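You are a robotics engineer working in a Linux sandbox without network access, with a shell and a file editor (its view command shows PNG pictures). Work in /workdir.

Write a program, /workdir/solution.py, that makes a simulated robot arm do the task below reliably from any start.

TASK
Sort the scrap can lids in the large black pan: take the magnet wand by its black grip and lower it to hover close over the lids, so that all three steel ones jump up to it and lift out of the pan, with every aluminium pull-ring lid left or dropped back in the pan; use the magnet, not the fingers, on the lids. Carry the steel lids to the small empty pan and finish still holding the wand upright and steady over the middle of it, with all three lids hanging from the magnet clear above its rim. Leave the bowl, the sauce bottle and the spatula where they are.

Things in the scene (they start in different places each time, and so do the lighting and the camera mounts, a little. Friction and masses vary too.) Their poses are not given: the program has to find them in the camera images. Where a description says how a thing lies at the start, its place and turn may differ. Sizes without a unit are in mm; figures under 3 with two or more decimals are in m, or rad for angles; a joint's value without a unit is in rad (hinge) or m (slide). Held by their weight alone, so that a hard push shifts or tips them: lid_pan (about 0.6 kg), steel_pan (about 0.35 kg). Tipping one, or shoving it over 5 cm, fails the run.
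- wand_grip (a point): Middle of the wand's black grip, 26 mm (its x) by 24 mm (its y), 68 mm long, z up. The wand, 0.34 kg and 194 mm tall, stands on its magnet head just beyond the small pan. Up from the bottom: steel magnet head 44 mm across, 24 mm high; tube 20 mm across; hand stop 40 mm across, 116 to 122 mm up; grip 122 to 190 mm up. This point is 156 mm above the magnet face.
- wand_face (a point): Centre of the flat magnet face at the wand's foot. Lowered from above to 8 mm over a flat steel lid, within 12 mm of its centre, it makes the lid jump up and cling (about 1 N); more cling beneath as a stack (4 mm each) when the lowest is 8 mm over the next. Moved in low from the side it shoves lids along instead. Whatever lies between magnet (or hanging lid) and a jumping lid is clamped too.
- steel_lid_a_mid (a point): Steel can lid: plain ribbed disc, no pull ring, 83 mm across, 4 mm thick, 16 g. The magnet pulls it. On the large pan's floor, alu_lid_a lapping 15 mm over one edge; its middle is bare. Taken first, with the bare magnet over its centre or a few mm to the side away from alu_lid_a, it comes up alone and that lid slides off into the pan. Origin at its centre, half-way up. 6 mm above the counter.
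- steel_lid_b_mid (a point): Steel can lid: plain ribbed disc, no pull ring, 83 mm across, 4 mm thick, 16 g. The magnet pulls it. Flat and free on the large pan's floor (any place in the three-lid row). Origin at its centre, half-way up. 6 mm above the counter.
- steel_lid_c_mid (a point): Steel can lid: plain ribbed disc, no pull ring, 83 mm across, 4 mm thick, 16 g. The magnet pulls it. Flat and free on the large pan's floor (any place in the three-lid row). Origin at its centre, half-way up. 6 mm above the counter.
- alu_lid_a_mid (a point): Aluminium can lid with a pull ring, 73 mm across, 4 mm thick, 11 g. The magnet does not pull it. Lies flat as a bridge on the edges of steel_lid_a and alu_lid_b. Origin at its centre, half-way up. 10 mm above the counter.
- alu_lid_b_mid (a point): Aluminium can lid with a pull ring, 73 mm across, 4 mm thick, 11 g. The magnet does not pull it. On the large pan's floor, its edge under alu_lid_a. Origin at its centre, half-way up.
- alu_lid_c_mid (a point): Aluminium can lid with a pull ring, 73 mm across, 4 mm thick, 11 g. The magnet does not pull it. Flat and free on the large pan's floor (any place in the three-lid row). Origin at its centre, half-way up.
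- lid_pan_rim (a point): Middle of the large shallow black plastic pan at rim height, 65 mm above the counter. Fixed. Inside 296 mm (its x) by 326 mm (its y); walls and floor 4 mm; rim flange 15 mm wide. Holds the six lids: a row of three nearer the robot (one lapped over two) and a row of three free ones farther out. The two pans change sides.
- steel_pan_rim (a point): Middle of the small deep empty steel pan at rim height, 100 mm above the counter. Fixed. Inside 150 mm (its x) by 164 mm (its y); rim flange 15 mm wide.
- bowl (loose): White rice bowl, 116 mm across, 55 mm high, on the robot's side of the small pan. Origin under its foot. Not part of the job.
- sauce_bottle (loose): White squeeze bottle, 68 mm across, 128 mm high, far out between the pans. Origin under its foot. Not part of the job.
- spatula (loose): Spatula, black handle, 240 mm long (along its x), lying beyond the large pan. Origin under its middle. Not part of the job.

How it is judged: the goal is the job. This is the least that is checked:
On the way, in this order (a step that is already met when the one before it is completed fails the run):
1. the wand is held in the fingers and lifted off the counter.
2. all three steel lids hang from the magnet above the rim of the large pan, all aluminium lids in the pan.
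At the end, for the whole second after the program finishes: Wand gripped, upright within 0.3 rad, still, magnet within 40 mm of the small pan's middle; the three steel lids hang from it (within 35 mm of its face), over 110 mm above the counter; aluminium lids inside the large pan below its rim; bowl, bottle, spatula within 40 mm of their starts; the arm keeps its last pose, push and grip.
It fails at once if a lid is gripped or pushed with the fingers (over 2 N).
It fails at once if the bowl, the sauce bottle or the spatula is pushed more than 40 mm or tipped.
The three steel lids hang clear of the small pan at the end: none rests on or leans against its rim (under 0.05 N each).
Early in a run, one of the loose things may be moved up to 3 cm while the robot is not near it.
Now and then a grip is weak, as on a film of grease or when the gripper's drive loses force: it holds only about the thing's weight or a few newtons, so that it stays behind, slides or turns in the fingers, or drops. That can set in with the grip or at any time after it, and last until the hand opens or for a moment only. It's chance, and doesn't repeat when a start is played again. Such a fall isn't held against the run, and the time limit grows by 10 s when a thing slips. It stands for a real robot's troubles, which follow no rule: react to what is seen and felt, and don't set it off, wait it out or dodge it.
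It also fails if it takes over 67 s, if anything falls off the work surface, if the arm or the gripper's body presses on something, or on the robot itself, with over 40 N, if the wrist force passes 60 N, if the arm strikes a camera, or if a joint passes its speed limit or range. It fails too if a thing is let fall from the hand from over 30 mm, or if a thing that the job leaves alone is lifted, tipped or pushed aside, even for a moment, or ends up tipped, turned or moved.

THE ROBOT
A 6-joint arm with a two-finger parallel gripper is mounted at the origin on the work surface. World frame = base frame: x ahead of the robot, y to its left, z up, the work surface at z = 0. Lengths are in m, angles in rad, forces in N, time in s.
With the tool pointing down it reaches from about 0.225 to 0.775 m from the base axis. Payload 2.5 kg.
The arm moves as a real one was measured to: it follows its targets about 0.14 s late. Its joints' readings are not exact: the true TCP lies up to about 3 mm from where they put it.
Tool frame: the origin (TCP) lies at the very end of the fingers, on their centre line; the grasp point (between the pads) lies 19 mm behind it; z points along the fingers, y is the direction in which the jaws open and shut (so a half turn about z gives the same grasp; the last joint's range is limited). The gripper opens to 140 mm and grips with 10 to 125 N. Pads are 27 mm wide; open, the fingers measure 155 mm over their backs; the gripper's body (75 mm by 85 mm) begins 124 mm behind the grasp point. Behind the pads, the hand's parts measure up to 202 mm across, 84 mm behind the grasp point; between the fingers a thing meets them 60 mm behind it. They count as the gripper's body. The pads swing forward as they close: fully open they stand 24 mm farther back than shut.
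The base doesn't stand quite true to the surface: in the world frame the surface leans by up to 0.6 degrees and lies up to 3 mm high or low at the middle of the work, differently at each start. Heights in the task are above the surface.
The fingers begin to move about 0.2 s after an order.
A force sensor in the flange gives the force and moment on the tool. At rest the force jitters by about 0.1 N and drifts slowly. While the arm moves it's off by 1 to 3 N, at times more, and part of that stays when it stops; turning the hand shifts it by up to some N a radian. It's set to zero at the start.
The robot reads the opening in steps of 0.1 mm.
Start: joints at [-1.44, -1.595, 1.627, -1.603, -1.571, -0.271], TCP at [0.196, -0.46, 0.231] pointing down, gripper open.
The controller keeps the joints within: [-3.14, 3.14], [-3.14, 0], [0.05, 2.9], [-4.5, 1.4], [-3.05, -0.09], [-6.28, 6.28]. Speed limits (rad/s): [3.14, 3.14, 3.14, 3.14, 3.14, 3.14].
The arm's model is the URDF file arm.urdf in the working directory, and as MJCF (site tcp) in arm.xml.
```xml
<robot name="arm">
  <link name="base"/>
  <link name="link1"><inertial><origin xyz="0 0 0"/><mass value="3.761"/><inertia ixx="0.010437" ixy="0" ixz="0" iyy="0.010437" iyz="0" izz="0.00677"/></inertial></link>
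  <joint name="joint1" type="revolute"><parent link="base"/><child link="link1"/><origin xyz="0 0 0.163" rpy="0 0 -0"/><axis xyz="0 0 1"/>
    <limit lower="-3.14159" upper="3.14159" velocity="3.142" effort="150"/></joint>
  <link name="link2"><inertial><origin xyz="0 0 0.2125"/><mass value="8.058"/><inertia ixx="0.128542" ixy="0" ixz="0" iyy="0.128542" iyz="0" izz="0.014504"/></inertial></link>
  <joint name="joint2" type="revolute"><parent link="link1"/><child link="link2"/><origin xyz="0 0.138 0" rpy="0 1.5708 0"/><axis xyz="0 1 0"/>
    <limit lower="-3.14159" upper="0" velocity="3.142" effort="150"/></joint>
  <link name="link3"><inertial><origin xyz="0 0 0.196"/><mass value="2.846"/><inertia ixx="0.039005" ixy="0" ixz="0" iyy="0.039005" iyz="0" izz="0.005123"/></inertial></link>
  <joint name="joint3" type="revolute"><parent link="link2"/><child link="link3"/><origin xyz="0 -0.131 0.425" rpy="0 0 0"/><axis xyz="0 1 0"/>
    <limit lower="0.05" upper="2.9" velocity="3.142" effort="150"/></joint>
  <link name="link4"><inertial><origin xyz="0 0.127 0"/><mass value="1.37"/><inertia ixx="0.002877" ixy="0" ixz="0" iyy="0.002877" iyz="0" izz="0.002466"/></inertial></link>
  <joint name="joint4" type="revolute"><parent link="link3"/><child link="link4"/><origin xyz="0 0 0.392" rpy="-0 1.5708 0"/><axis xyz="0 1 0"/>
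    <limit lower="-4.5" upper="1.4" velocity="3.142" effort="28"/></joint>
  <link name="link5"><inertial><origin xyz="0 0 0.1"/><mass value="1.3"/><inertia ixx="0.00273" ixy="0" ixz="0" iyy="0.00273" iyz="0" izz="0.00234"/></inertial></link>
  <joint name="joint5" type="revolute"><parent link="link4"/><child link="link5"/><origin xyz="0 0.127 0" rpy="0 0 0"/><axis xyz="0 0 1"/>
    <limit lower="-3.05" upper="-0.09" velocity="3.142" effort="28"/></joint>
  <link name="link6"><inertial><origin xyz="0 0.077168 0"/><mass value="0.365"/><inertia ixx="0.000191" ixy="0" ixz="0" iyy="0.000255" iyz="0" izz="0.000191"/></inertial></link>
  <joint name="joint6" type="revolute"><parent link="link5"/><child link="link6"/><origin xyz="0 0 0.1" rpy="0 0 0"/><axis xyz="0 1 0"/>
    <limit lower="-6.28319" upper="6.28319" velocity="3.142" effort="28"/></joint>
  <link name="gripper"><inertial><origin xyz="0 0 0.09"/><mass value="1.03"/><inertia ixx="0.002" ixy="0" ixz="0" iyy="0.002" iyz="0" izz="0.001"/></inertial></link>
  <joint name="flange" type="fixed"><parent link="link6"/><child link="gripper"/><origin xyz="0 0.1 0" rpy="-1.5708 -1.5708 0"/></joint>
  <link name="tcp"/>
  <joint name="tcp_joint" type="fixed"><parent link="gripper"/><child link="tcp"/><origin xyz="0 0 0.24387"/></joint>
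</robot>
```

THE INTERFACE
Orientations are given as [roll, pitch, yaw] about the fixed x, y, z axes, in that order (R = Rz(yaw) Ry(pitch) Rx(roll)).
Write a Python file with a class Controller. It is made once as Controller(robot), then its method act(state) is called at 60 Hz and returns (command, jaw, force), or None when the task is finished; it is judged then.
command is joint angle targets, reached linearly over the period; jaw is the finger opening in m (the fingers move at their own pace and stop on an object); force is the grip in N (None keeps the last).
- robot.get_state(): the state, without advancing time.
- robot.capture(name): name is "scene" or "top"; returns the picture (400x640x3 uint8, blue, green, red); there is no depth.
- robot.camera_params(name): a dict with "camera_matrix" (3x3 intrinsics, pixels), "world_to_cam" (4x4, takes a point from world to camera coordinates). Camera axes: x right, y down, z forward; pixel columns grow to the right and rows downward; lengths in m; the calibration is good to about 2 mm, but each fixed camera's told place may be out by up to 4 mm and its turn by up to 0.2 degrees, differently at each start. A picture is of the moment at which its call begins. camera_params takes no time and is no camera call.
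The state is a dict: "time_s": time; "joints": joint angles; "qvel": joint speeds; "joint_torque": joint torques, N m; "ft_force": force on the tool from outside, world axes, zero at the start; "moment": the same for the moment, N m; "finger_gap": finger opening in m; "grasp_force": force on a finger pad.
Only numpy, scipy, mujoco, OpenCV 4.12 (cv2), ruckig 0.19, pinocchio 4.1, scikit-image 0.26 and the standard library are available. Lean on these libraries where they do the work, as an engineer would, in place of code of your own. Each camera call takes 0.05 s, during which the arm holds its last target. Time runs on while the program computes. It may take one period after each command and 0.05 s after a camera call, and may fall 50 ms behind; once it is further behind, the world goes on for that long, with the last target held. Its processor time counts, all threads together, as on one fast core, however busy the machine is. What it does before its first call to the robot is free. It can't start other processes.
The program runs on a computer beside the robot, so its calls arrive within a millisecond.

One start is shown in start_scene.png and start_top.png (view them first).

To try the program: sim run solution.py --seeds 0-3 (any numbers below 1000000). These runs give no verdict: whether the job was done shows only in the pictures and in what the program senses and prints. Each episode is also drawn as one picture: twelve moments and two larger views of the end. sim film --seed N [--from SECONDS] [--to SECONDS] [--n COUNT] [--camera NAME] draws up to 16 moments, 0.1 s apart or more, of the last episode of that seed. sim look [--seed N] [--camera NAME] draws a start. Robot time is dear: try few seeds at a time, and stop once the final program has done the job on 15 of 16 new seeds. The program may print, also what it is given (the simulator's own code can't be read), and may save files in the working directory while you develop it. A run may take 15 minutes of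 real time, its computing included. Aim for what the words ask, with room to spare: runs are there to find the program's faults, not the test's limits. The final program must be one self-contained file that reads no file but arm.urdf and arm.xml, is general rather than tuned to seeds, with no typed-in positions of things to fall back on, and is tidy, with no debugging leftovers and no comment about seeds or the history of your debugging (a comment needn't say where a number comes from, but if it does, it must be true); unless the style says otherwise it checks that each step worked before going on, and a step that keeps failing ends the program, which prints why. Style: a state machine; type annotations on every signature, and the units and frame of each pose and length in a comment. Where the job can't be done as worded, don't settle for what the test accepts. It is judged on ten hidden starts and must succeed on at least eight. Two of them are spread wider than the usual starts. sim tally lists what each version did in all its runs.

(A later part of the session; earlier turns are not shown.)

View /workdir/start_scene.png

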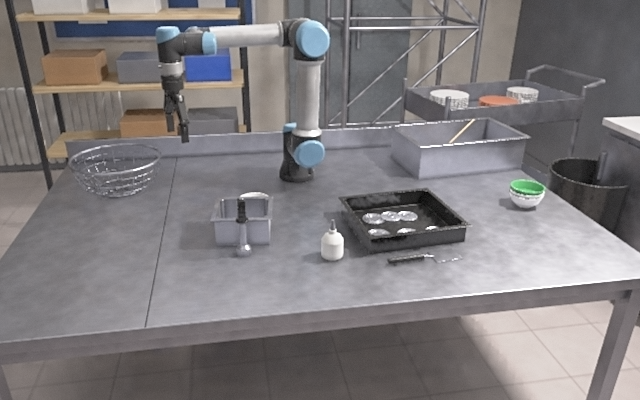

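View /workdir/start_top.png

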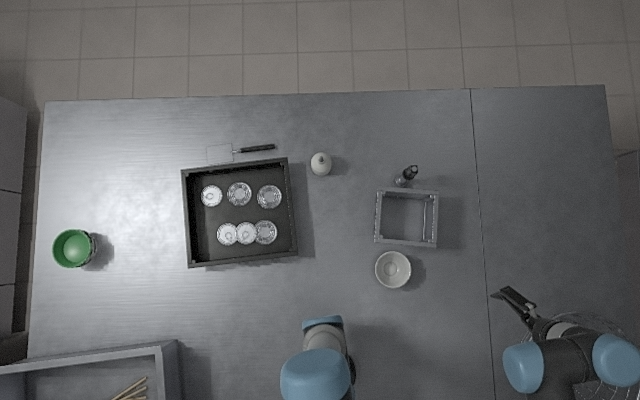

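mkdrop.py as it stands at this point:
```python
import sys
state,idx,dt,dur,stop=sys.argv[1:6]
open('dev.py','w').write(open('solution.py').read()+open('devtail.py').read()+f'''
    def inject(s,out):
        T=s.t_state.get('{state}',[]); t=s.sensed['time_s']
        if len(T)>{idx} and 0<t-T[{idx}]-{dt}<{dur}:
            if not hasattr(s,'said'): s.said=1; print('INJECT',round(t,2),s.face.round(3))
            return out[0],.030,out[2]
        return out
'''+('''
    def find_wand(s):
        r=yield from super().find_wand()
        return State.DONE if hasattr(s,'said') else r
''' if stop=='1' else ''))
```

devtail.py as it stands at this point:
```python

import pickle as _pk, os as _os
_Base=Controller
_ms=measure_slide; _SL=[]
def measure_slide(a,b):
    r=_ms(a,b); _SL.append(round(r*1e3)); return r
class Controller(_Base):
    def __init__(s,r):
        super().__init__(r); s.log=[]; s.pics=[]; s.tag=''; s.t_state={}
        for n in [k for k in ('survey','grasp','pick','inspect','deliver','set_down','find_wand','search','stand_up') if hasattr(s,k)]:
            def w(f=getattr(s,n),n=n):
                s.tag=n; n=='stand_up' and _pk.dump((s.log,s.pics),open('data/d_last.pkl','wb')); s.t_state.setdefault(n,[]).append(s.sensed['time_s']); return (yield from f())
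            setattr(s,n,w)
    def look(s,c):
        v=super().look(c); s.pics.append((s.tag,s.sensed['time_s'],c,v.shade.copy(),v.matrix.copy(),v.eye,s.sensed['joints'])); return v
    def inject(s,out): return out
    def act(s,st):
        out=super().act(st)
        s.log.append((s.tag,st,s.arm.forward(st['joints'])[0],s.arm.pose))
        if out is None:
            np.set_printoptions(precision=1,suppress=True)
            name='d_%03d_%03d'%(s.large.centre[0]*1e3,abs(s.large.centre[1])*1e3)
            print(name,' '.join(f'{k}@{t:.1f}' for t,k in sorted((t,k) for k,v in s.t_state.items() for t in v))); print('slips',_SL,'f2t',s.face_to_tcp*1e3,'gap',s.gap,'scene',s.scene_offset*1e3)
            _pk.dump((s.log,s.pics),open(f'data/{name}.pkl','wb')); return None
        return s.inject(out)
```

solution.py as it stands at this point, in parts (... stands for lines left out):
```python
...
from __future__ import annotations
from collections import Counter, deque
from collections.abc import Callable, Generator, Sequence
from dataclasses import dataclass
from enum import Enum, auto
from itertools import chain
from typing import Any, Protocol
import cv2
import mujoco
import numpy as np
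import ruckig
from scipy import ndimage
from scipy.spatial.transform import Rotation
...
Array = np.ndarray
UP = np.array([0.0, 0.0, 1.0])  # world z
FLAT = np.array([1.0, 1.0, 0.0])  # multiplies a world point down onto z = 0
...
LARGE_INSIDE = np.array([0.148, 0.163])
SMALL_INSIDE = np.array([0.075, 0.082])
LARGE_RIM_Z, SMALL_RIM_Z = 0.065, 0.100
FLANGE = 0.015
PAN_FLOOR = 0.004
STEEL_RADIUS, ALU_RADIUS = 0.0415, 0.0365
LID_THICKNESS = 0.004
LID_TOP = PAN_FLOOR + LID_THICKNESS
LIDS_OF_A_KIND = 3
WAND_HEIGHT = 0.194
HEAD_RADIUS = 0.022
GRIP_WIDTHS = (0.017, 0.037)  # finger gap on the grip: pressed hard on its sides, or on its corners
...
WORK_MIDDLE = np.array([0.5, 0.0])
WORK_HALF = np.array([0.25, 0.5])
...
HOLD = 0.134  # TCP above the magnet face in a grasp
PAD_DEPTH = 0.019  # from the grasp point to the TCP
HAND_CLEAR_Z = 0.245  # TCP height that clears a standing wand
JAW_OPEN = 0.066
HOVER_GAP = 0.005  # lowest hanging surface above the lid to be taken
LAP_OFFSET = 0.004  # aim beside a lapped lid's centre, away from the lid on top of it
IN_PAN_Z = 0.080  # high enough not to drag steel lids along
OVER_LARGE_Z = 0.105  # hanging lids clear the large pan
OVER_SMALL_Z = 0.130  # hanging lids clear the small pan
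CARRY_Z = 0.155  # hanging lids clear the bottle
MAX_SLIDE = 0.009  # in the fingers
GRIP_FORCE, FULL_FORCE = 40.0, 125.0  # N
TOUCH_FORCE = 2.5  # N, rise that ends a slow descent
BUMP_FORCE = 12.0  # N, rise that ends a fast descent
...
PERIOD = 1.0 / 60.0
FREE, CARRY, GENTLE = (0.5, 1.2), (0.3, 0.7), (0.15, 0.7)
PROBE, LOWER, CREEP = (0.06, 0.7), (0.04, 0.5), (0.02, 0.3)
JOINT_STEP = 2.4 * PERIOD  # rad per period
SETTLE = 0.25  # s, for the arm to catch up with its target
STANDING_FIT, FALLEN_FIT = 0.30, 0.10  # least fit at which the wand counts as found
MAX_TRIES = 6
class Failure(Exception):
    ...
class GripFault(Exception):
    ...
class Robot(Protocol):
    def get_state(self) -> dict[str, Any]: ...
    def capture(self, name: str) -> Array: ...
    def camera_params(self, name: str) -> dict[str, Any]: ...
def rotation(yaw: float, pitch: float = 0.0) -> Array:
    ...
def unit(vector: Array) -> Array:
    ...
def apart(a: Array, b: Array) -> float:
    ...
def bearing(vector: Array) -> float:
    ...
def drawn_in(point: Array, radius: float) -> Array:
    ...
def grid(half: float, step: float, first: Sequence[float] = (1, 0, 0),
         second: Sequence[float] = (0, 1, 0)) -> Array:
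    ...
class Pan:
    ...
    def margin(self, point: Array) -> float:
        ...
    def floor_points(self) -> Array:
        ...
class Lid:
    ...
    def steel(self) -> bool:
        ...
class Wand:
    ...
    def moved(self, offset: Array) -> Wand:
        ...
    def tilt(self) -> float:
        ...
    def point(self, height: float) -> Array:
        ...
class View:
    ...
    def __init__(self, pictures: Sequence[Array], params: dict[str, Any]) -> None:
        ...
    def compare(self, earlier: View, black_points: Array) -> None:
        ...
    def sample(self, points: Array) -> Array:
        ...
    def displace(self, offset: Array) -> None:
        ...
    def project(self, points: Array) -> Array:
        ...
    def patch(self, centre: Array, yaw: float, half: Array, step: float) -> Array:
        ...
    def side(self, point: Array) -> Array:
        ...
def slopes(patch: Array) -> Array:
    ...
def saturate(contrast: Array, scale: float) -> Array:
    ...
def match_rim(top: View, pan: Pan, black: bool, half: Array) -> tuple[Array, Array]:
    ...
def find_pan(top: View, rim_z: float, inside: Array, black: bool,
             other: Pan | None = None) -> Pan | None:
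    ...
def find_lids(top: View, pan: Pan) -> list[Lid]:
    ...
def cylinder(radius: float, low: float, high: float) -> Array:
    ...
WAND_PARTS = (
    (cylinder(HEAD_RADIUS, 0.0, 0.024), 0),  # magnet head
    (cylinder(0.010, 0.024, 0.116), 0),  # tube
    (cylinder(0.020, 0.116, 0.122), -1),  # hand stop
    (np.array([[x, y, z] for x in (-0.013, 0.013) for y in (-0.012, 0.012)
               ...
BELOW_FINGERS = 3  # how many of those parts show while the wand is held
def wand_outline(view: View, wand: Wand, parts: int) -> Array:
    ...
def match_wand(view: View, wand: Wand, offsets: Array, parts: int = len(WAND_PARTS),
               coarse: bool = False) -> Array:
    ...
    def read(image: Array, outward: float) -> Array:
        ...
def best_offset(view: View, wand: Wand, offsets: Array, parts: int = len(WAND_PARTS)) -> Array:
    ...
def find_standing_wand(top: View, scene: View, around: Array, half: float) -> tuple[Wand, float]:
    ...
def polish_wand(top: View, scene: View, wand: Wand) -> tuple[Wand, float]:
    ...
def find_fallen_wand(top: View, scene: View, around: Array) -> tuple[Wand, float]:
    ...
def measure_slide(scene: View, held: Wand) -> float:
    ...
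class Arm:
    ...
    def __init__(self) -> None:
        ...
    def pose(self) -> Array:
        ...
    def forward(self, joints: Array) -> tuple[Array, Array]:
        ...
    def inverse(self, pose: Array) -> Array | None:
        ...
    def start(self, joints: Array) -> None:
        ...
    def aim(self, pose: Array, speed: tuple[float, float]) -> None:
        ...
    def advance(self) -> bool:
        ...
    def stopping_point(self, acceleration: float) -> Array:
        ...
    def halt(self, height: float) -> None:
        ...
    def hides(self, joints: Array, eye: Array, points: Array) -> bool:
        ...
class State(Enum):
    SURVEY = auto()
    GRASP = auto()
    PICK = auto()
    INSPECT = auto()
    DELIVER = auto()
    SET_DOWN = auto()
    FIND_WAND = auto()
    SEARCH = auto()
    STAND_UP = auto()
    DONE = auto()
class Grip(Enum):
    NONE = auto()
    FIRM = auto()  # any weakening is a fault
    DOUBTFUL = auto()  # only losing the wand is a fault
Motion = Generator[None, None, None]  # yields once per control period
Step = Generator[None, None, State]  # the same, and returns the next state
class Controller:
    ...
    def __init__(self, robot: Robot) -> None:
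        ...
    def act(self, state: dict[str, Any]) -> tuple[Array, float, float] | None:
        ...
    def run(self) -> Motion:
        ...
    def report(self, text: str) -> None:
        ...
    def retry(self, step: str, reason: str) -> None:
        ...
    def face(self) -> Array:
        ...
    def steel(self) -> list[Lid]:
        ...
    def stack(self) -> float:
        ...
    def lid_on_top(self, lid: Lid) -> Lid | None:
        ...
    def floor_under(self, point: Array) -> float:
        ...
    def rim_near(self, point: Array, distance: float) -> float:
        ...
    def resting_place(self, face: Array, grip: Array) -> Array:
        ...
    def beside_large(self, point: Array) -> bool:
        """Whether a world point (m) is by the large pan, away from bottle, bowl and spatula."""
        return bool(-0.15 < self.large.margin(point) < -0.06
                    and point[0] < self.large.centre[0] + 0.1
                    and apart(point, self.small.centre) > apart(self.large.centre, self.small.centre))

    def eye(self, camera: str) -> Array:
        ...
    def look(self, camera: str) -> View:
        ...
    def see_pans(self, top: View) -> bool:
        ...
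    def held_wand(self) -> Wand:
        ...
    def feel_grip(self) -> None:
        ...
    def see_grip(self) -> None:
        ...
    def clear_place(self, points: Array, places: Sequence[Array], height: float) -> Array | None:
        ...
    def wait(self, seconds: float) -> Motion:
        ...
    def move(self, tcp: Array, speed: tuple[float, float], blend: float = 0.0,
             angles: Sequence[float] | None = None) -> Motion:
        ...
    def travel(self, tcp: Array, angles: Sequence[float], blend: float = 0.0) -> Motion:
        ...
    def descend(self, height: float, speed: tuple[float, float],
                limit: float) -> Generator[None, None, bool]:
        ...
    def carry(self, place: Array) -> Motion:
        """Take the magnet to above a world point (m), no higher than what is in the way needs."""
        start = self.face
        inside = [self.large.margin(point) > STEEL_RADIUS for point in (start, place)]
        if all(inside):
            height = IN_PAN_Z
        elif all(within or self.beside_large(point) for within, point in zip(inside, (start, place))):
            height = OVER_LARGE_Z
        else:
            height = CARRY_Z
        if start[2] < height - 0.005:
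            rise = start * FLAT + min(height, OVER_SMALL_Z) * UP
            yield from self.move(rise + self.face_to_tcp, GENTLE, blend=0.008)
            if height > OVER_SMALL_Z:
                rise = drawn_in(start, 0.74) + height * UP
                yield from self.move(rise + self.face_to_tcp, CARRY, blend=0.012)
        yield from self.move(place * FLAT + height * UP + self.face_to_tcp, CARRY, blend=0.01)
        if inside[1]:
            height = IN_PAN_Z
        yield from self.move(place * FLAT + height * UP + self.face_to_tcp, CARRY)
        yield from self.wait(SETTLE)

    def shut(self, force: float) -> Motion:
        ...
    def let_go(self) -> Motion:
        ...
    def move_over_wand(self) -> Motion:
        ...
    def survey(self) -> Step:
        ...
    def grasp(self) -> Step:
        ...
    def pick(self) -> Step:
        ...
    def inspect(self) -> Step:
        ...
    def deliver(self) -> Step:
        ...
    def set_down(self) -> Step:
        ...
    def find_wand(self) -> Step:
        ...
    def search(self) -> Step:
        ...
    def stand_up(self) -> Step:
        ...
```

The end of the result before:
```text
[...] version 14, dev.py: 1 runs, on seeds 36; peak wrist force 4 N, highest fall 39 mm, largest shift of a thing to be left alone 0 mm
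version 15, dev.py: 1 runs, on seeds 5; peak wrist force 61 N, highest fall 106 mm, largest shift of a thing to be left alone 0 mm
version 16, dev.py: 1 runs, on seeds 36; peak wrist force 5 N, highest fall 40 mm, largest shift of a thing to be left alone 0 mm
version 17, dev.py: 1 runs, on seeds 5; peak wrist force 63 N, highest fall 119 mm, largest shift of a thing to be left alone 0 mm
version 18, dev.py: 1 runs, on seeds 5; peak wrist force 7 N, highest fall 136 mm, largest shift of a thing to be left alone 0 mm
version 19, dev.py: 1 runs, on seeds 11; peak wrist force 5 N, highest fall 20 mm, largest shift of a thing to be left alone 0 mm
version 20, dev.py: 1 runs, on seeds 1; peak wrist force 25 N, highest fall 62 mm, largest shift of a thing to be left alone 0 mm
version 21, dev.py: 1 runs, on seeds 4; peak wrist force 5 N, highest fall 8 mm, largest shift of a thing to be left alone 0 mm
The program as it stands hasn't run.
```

```bash
cd /workdir && sed -n 895,1080p solution.py; awk 'length>100{print FILENAME": "FNR": "length}' solution.py
```

```text
            self.retry("grasping", f"the jaws shut to {self.sensed['finger_gap'] * 1000:.0f} mm")
            return State.FIND_WAND
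        scene = self.look("scene")
        shifts = before + np.arange(-0.012, 0.012, 0.00025)[:, None] * across
        seen = wand.moved(best_offset(scene, wand, shifts, BELOW_FINGERS))
        self.face_to_tcp = self.arm.pose[:3] - (seen.face - before)
        self.held_offset = seen.face - measure_slide(scene, seen) * UP - self.held_wand().face

        self.grip = Grip.FIRM
        yield from self.move(self.arm.pose[:3] + 0.02 * UP, GENTLE)
        yield from self.wait(SETTLE)
        self.see_grip()
        return State.PICK if self.lids_current and self.steel else State.INSPECT

    def pick(self) -> Step:
        """Hover over one steel lid, a lapped one first, and lift it clear of the others."""
        lid = min(self.steel, key=lambda lid: (self.lid_on_top(lid) is None,
                                               apart(lid.centre, self.face)))
        lapping = self.lid_on_top(lid)
        aim = lid.centre + (LAP_OFFSET * unit(lid.centre - lapping.centre) if lapping else 0.0)
        self.free_spots.append(aim)
        yield from self.carry(aim)
        self.see_grip()
        self.lids_current = False
        touch = LID_TOP + self.stack + self.face_to_tcp[2]  # TCP height at which they would meet
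        if (yield from self.descend(touch + 0.018, GENTLE, BUMP_FORCE)):
            raise GripFault("it met something well above the lid")
        if (yield from self.descend(touch + self.gap, CREEP, TOUCH_FORCE)):
            self.gap = self.arm.pose[2] - touch + HOVER_GAP - 0.001
            self.report("the magnet touched down; hovering higher from now on")
        yield from self.wait(0.2)
        self.lids = [other for other in self.lids if other is not lid]
        yield from self.move(aim * FLAT + IN_PAN_Z * UP + self.face_to_tcp, GENTLE, blend=0.003)
        return State.PICK if self.steel and not lapping else State.INSPECT

    def inspect(self) -> Step:
        """Move out of the top camera's way and count what is left in the large pan."""
        onward = self.large.centre if self.steel else self.small.centre
        places = [self.small.centre,
                  *filter(self.beside_large, self.large.centre + grid(0.35, 0.05))]
        places.sort(key=lambda place: apart(self.face, place) + apart(place, onward))
        place = self.clear_place(self.large.floor_points(), places, OVER_LARGE_Z + HOLD)
        if place is None:
            raise Failure("the arm cannot get out of the top camera's way")
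        self.free_spots.append(place)
        yield from self.carry(place)
        self.see_grip()
        expected = len(self.steel)
        self.lids, self.lids_current = find_lids(self.look("top"), self.large), True
        if len(self.steel) > expected:
            self.retry("lifting a lid", "it is still in the pan")
            self.gap -= 0.004
        if self.steel:
            return State.PICK
        if len(self.lids) < LIDS_OF_A_KIND:
            self.retry("sorting", f"the large pan shows only {len(self.lids)} aluminium lids")
            return State.INSPECT
        return State.DELIVER

    def deliver(self) -> Step:
        """Hold the lids over the middle of the small pan."""
        yield from self.carry(self.small.centre)
        yield from self.wait(SETTLE)
        self.see_grip()
        yield from self.wait(0.1)
        return State.DONE

    # States that get the wand back.

    def set_down(self) -> Step:
        """Stand a badly held wand on the nearest free spot, squeezing as hard as can be."""
        lost = self.sensed["finger_gap"] < GRIP_WIDTHS[0]
        self.grip, self.force = Grip.NONE if lost else Grip.DOUBTFUL, FULL_FORCE
        yield from self.move(self.arm.stopping_point(FREE[1]), FREE)
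        if lost:
            return State.SEARCH
        spot = min(self.free_spots, key=lambda spot: apart(spot, self.face))
        if apart(spot, self.face) > 0.015:
            yield from self.carry(spot)
        self.lids_current &= self.large.margin(spot) < 0
        rest = self.floor_under(spot) + self.stack + HOLD  # TCP height had it not slid, m
        if self.arm.pose[2] > rest + 0.08:
            yield from self.move(self.arm.pose[:3] * FLAT + (rest + 0.065) * UP, GENTLE, 0.01)
        yield from self.descend(rest - 0.004, LOWER, 2 * TOUCH_FORCE)
        return State.FIND_WAND

    def find_wand(self) -> Step:
        """Let go, draw back and look for the wand standing where it was left."""
        yield from self.let_go()
        last = self.last_held
        around = last + grid(0.06, 0.06)
        places = [place for place in last + grid(0.4, 0.05) if 0.25 < place[0] < last[0] + 0.01]
        places.sort(key=lambda place: apart(place, last))
        place = self.clear_place(np.vstack([around, around + WAND_HEIGHT * UP]), places,
                                 HAND_CLEAR_Z)
        if place is None:
            return State.SEARCH
        yield from self.move(place + HAND_CLEAR_Z * UP, FREE, angles=(self.arm.pose[3], 0.0))
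        yield from self.wait(SETTLE)
        foot = last + (self.floor_under(last) + self.stack) * UP
        self.wand, fit = find_standing_wand(self.look("top"), self.look("scene"), foot, 0.03)
        return State.GRASP if fit > STANDING_FIT else State.SEARCH

    def search(self) -> Step:
        """From the start pose, look for a fallen wand among what has changed since the start."""
        yield from self.let_go()
        yield from self.travel(self.start_pose[:3] * FLAT + HAND_CLEAR_Z * UP, self.start_pose[3:])
        yield from self.wait(SETTLE)
        self.lids_current = False
        last = self.last_held
        top, scene = self.look("top"), self.look("scene")
        self.see_pans(top)  # the fall may have shifted one
        self.free_spots = [self.small.centre]
        standing, standing_fit = find_standing_wand(top, scene, last, 0.03)
        if standing_fit > STANDING_FIT and not self.floor_under(standing.face) + self.stack:
            self.wand = standing
            return State.GRASP
        for view, first in zip((top, scene), self.first_views):
            view.compare(first, self.large.floor_points())
        self.wand, fit = find_fallen_wand(top, scene, last)
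        if fit < FALLEN_FIT:
            self.retry("finding the wand", "it is not to be seen near where it was lost")
            return State.SEARCH
        self.report(f"the wand is {np.degrees(self.wand.tilt):.0f} degrees from upright")
        if self.wand.tilt > 0.15:
            return State.STAND_UP
        foot = self.wand.point(HOLD) - HOLD * UP
        foot[2] = max(foot[2], self.floor_under(foot))
        self.wand, _ = find_standing_wand(top, scene, foot, 0.0)
        return State.GRASP

    def stand_up(self) -> Step:
        """Take a lying or leaning wand by its grip and stand it in the small pan."""
        wand, reach = self.wand, 0.158  # from the face to where the pads take it, m
        grip = wand.point(reach)
        if wand.tilt > 0.8:
            grip = self.resting_place(wand.face, grip)
        tilt = np.arccos(unit(grip - wand.face)[2])
        lowest = max(self.floor_under(grip) + 0.016, self.rim_near(grip, 0.03) + 0.01)  # TCP, m

        # The hand leans towards the wand's top now, and the other way once that is upright.
        heading = bearing(wand.axes[:, 2])
        yaw = (heading + np.pi / 2) % np.pi - np.pi / 2
        sign = np.sign(np.cos(heading - yaw))
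        for lean in np.minimum([0.55, 0.3, 0.0], tilt):  # rad
            back = rotation(yaw, sign * lean)[:, 2]
            depth = min(PAD_DEPTH, (grip[2] - lowest) / back[2])  # m
            tcp = grip - depth * back
            over = tcp + 0.13 * UP
            if self.arm.inverse(np.array([*over, yaw, sign * lean])) is not None:
                break
        else:
            raise Failure("the fallen wand is out of reach")
        self.jaw = 0.056
        clear = drawn_in(over, 0.6) + HAND_CLEAR_Z * UP
        yield from self.travel(clear, (yaw, sign * lean), blend=0.02)
        yield from self.move(over, CARRY, angles=(yaw, sign * lean))
        yield from self.wait(SETTLE)
        self.last_held = grip * FLAT
        if not (yield from self.descend(max(tcp[2] + 0.02, SMALL_RIM_Z), PROBE, 2 * TOUCH_FORCE)):
            yield from self.descend(tcp[2], LOWER, 2 * TOUCH_FORCE)
        if self.arm.pose[2] > tcp[2] + 0.01:
            self.retry("standing the wand up", "the fingers met something")
            return State.SEARCH
        yield from self.shut(FULL_FORCE)
        if not GRIP_WIDTHS[0] < self.sensed["finger_gap"] < GRIP_WIDTHS[1]:
            self.retry("standing the wand up", "the jaws missed the grip")
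            return State.SEARCH

        self.grip = Grip.DOUBTFUL
        yield from self.move(over, GENTLE, blend=0.02)
        yield from self.move(clear, CARRY, blend=0.03)
        # Lean sideways as seen from the base, which keeps the wrist high and within reach.
        spot = self.small.centre * FLAT
        sideways = bearing(spot) + np.pi / 2
        yaw = sideways + np.pi * round((yaw - sideways) / np.pi)
        pitch = -sign * min(tilt - lean, 1.3)
        high = spot + (reach + CARRY_Z - 0.01) * UP
        yield from self.travel(high - depth * UP, (yaw, 0.0))
        yield from self.move(high - depth * rotation(yaw, pitch)[:, 2], CARRY, angles=(yaw, pitch))
        rest = self.arm.pose[2] - high[2] + reach + PAN_FLOOR  # TCP height with the face down, m
        if not (yield from self.descend(rest + 0.035, GENTLE, BUMP_FORCE)):
            yield from self.descend(rest - 0.02, LOWER, 2 * TOUCH_FORCE)
        return State.FIND_WAND
solution.py: 706: 102
solution.py: 807: 102
```

```bash
cd /workdir && python - <<'E'
s=open('solution.py').read()
s=s.replace('''        return bool(-0.15 < self.large.margin(point) < -0.06
                    and point[0] < self.large.centre[0] + 0.1
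                    and apart(point, self.small.centre) > apart(self.large.centre, self.small.centre))
''','''        large, small = self.large.centre, self.small.centre
        return bool(-0.15 < self.large.margin(point) < -0.06 and point[0] < large[0] + 0.1
                    and apart(point, small) > apart(large, small))
''')
s=s.replace('''        inside = [self.large.margin(point) > STEEL_RADIUS for point in (start, place)]
''','''        ends = (start, place)
        inside = [self.large.margin(point) > STEEL_RADIUS for point in ends]
''')
s=s.replace("for within, point in zip(inside, (start, place))):","for within, point in zip(inside, ends)):")
open('solution.py','w').write(s)
E
awk 'length>100{print FILENAME": "FNR": "length}' solution.py
python - <<'E'
import ast
t=ast.parse(open('/workdir/solution.py').read())
for n in ast.walk(t):
    if isinstance(n,ast.FunctionDef):
        if n.returns is None or any(a.annotation is None and a.arg!='self' for a in n.args.args): print('unannotated',n.name)
import re,collections
src=open('/workdir/solution.py').read()
names={n.name for n in ast.walk(t) if isinstance(n,(ast.FunctionDef,ast.ClassDef))}|set(re.findall(r'\b[A-Z][A-Z_]{2,}\b',src))
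for k in names:
    if len(re.findall(r'\b'+k+r'\b',src))<2: print('once',k)
E
cat > mkweak.py <<'E'
import sys
state,idx,dt,dur=sys.argv[1:5]
open('dev.py','w').write(open('solution.py').read()+open('devtail.py').read()+f'''
    def inject(s,out):
        T=s.t_state.get('{state}',[]); t=s.sensed['time_s']
        if len(T)>{idx} and 0<t-T[{idx}]-{dt}<{dur}:
            if not hasattr(s,'said'): s.said=1; print('INJECT',round(t,2),s.face.round(3))
            return out[0],out[1],12.0
        return out
''')
E
python mkweak.py pick 2 0.6 1.5; sim run dev.py --seeds 25 | cut -c1-420
```

```text
once MORPH_OPEN
once act
once Controller
once WARP_INVERSE_MAP
once BORDER_CONSTANT
seed 25: ran (29.15 s, 1.13 s of it while the program computed)
  peaks (forces smoothed over 0.04 s; joint_speed as a share of its limit): {'wrist_N': 7.08, 'joint_speed': 0.37}
  printed:
    INJECT 20.95 [0.49  0.203 0.08 ]
     27.8 s  done: only aluminium is left in the large pan; holding over the small one
    d_419_294 survey@0.0 grasp@3.0 pick@7.1 inspect@13.5 pick@15.2 pick@20.3 inspect@24.2 deliver@26.9
    slips [3, -1, -1, -2, -1, 0, -1, -1] f2t [  0.8  -2.6 134. ] gap 0.005 scene [-0.1 -1.  -5. ]
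seed 25 drawn, picture: /workdir/pics/film_40_25.png
1 run
```

```bash
cd /workdir && cat > mkweak.py <<'E'
import sys
state,idx,dt,dur=sys.argv[1:5]
open('dev.py','w').write(open('solution.py').read()+open('devtail.py').read()+f'''
    def inject(s,out):
        T=s.t_state.get('{state}',[]); t=s.sensed['time_s']
        if len(T)>{idx} and 0<t-T[{idx}]-{dt}<{dur}:
            if not hasattr(s,'said'): s.said=1; print('INJECT',round(t,2),s.face.round(3))
            s.pad_force.extend([3.0]*5)
        return out
''')
E
python mkweak.py pick 2 0.6 0.2; sim run dev.py --seeds 25 | cut -c1-420
```

```text
seed 25: ran (37.83 s, 1.21 s of it while the program computed)
  peaks (forces smoothed over 0.04 s; joint_speed as a share of its limit): {'wrist_N': 38.08, 'joint_speed': 0.37}
  printed:
    INJECT 21.0 [0.489 0.205 0.08 ]
     21.0 s  holding the wand: the grip has gone weak
     36.5 s  done: only aluminium is left in the large pan; holding over the small one
    d_419_294 survey@0.0 grasp@3.1 pick@7.2 inspect@13.6 pick@15.3 pick@20.4 set_down@21.0 find_wand@23.4 grasp@25.5 inspect@30.5 deliver@33.0
    slips [3, -1, -1, -2, 0, 0, 1, 2, 2] f2t [ -0.3   0.7 134. ] gap 0.005 scene [-0.1 -1.  -5. ]
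seed 25 drawn, picture: /workdir/pics/film_41_25.png
1 run
```

View /workdir/pics/film_41_25.png

```bash
cd /workdir && python p5.py d_419_294 20 32; cat p5.py
```

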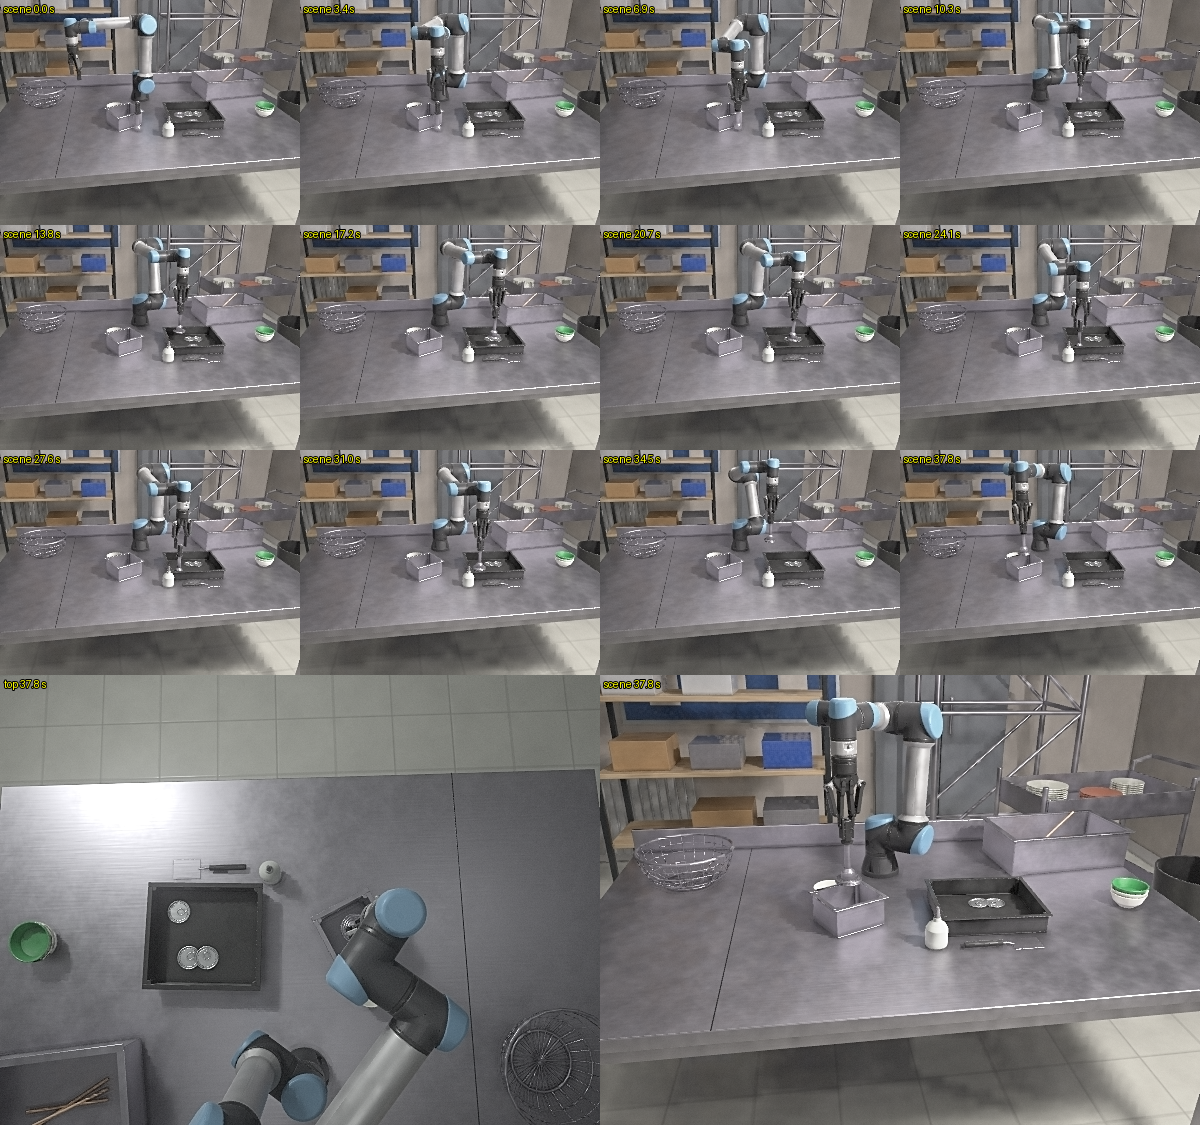

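```text
import pickle,sys
from plot import *
log,pics=pickle.load(open(f'data/{sys.argv[1]}.pkl','rb'))
if len(sys.argv)>2: log=[l for l in log if float(sys.argv[2])<l[1]['time_s']<float(sys.argv[3])]
g=lambda k:np.array([l[1][k] for l in log]); t=g('time_s')
plot(t,[('z',np.array([[l[2][2],l[3][2]] for l in log]).T),('xy',np.array([l[2][:2] for l in log]).T),('fz',g('ft_force')[:,2]),('m',g('moment').T),('gap',g('finger_gap')),('gf',g('grasp_force'))],f'pics/B.png',tags=[l[0] for l in log],H=170)
```

View /workdir/pics/B.png

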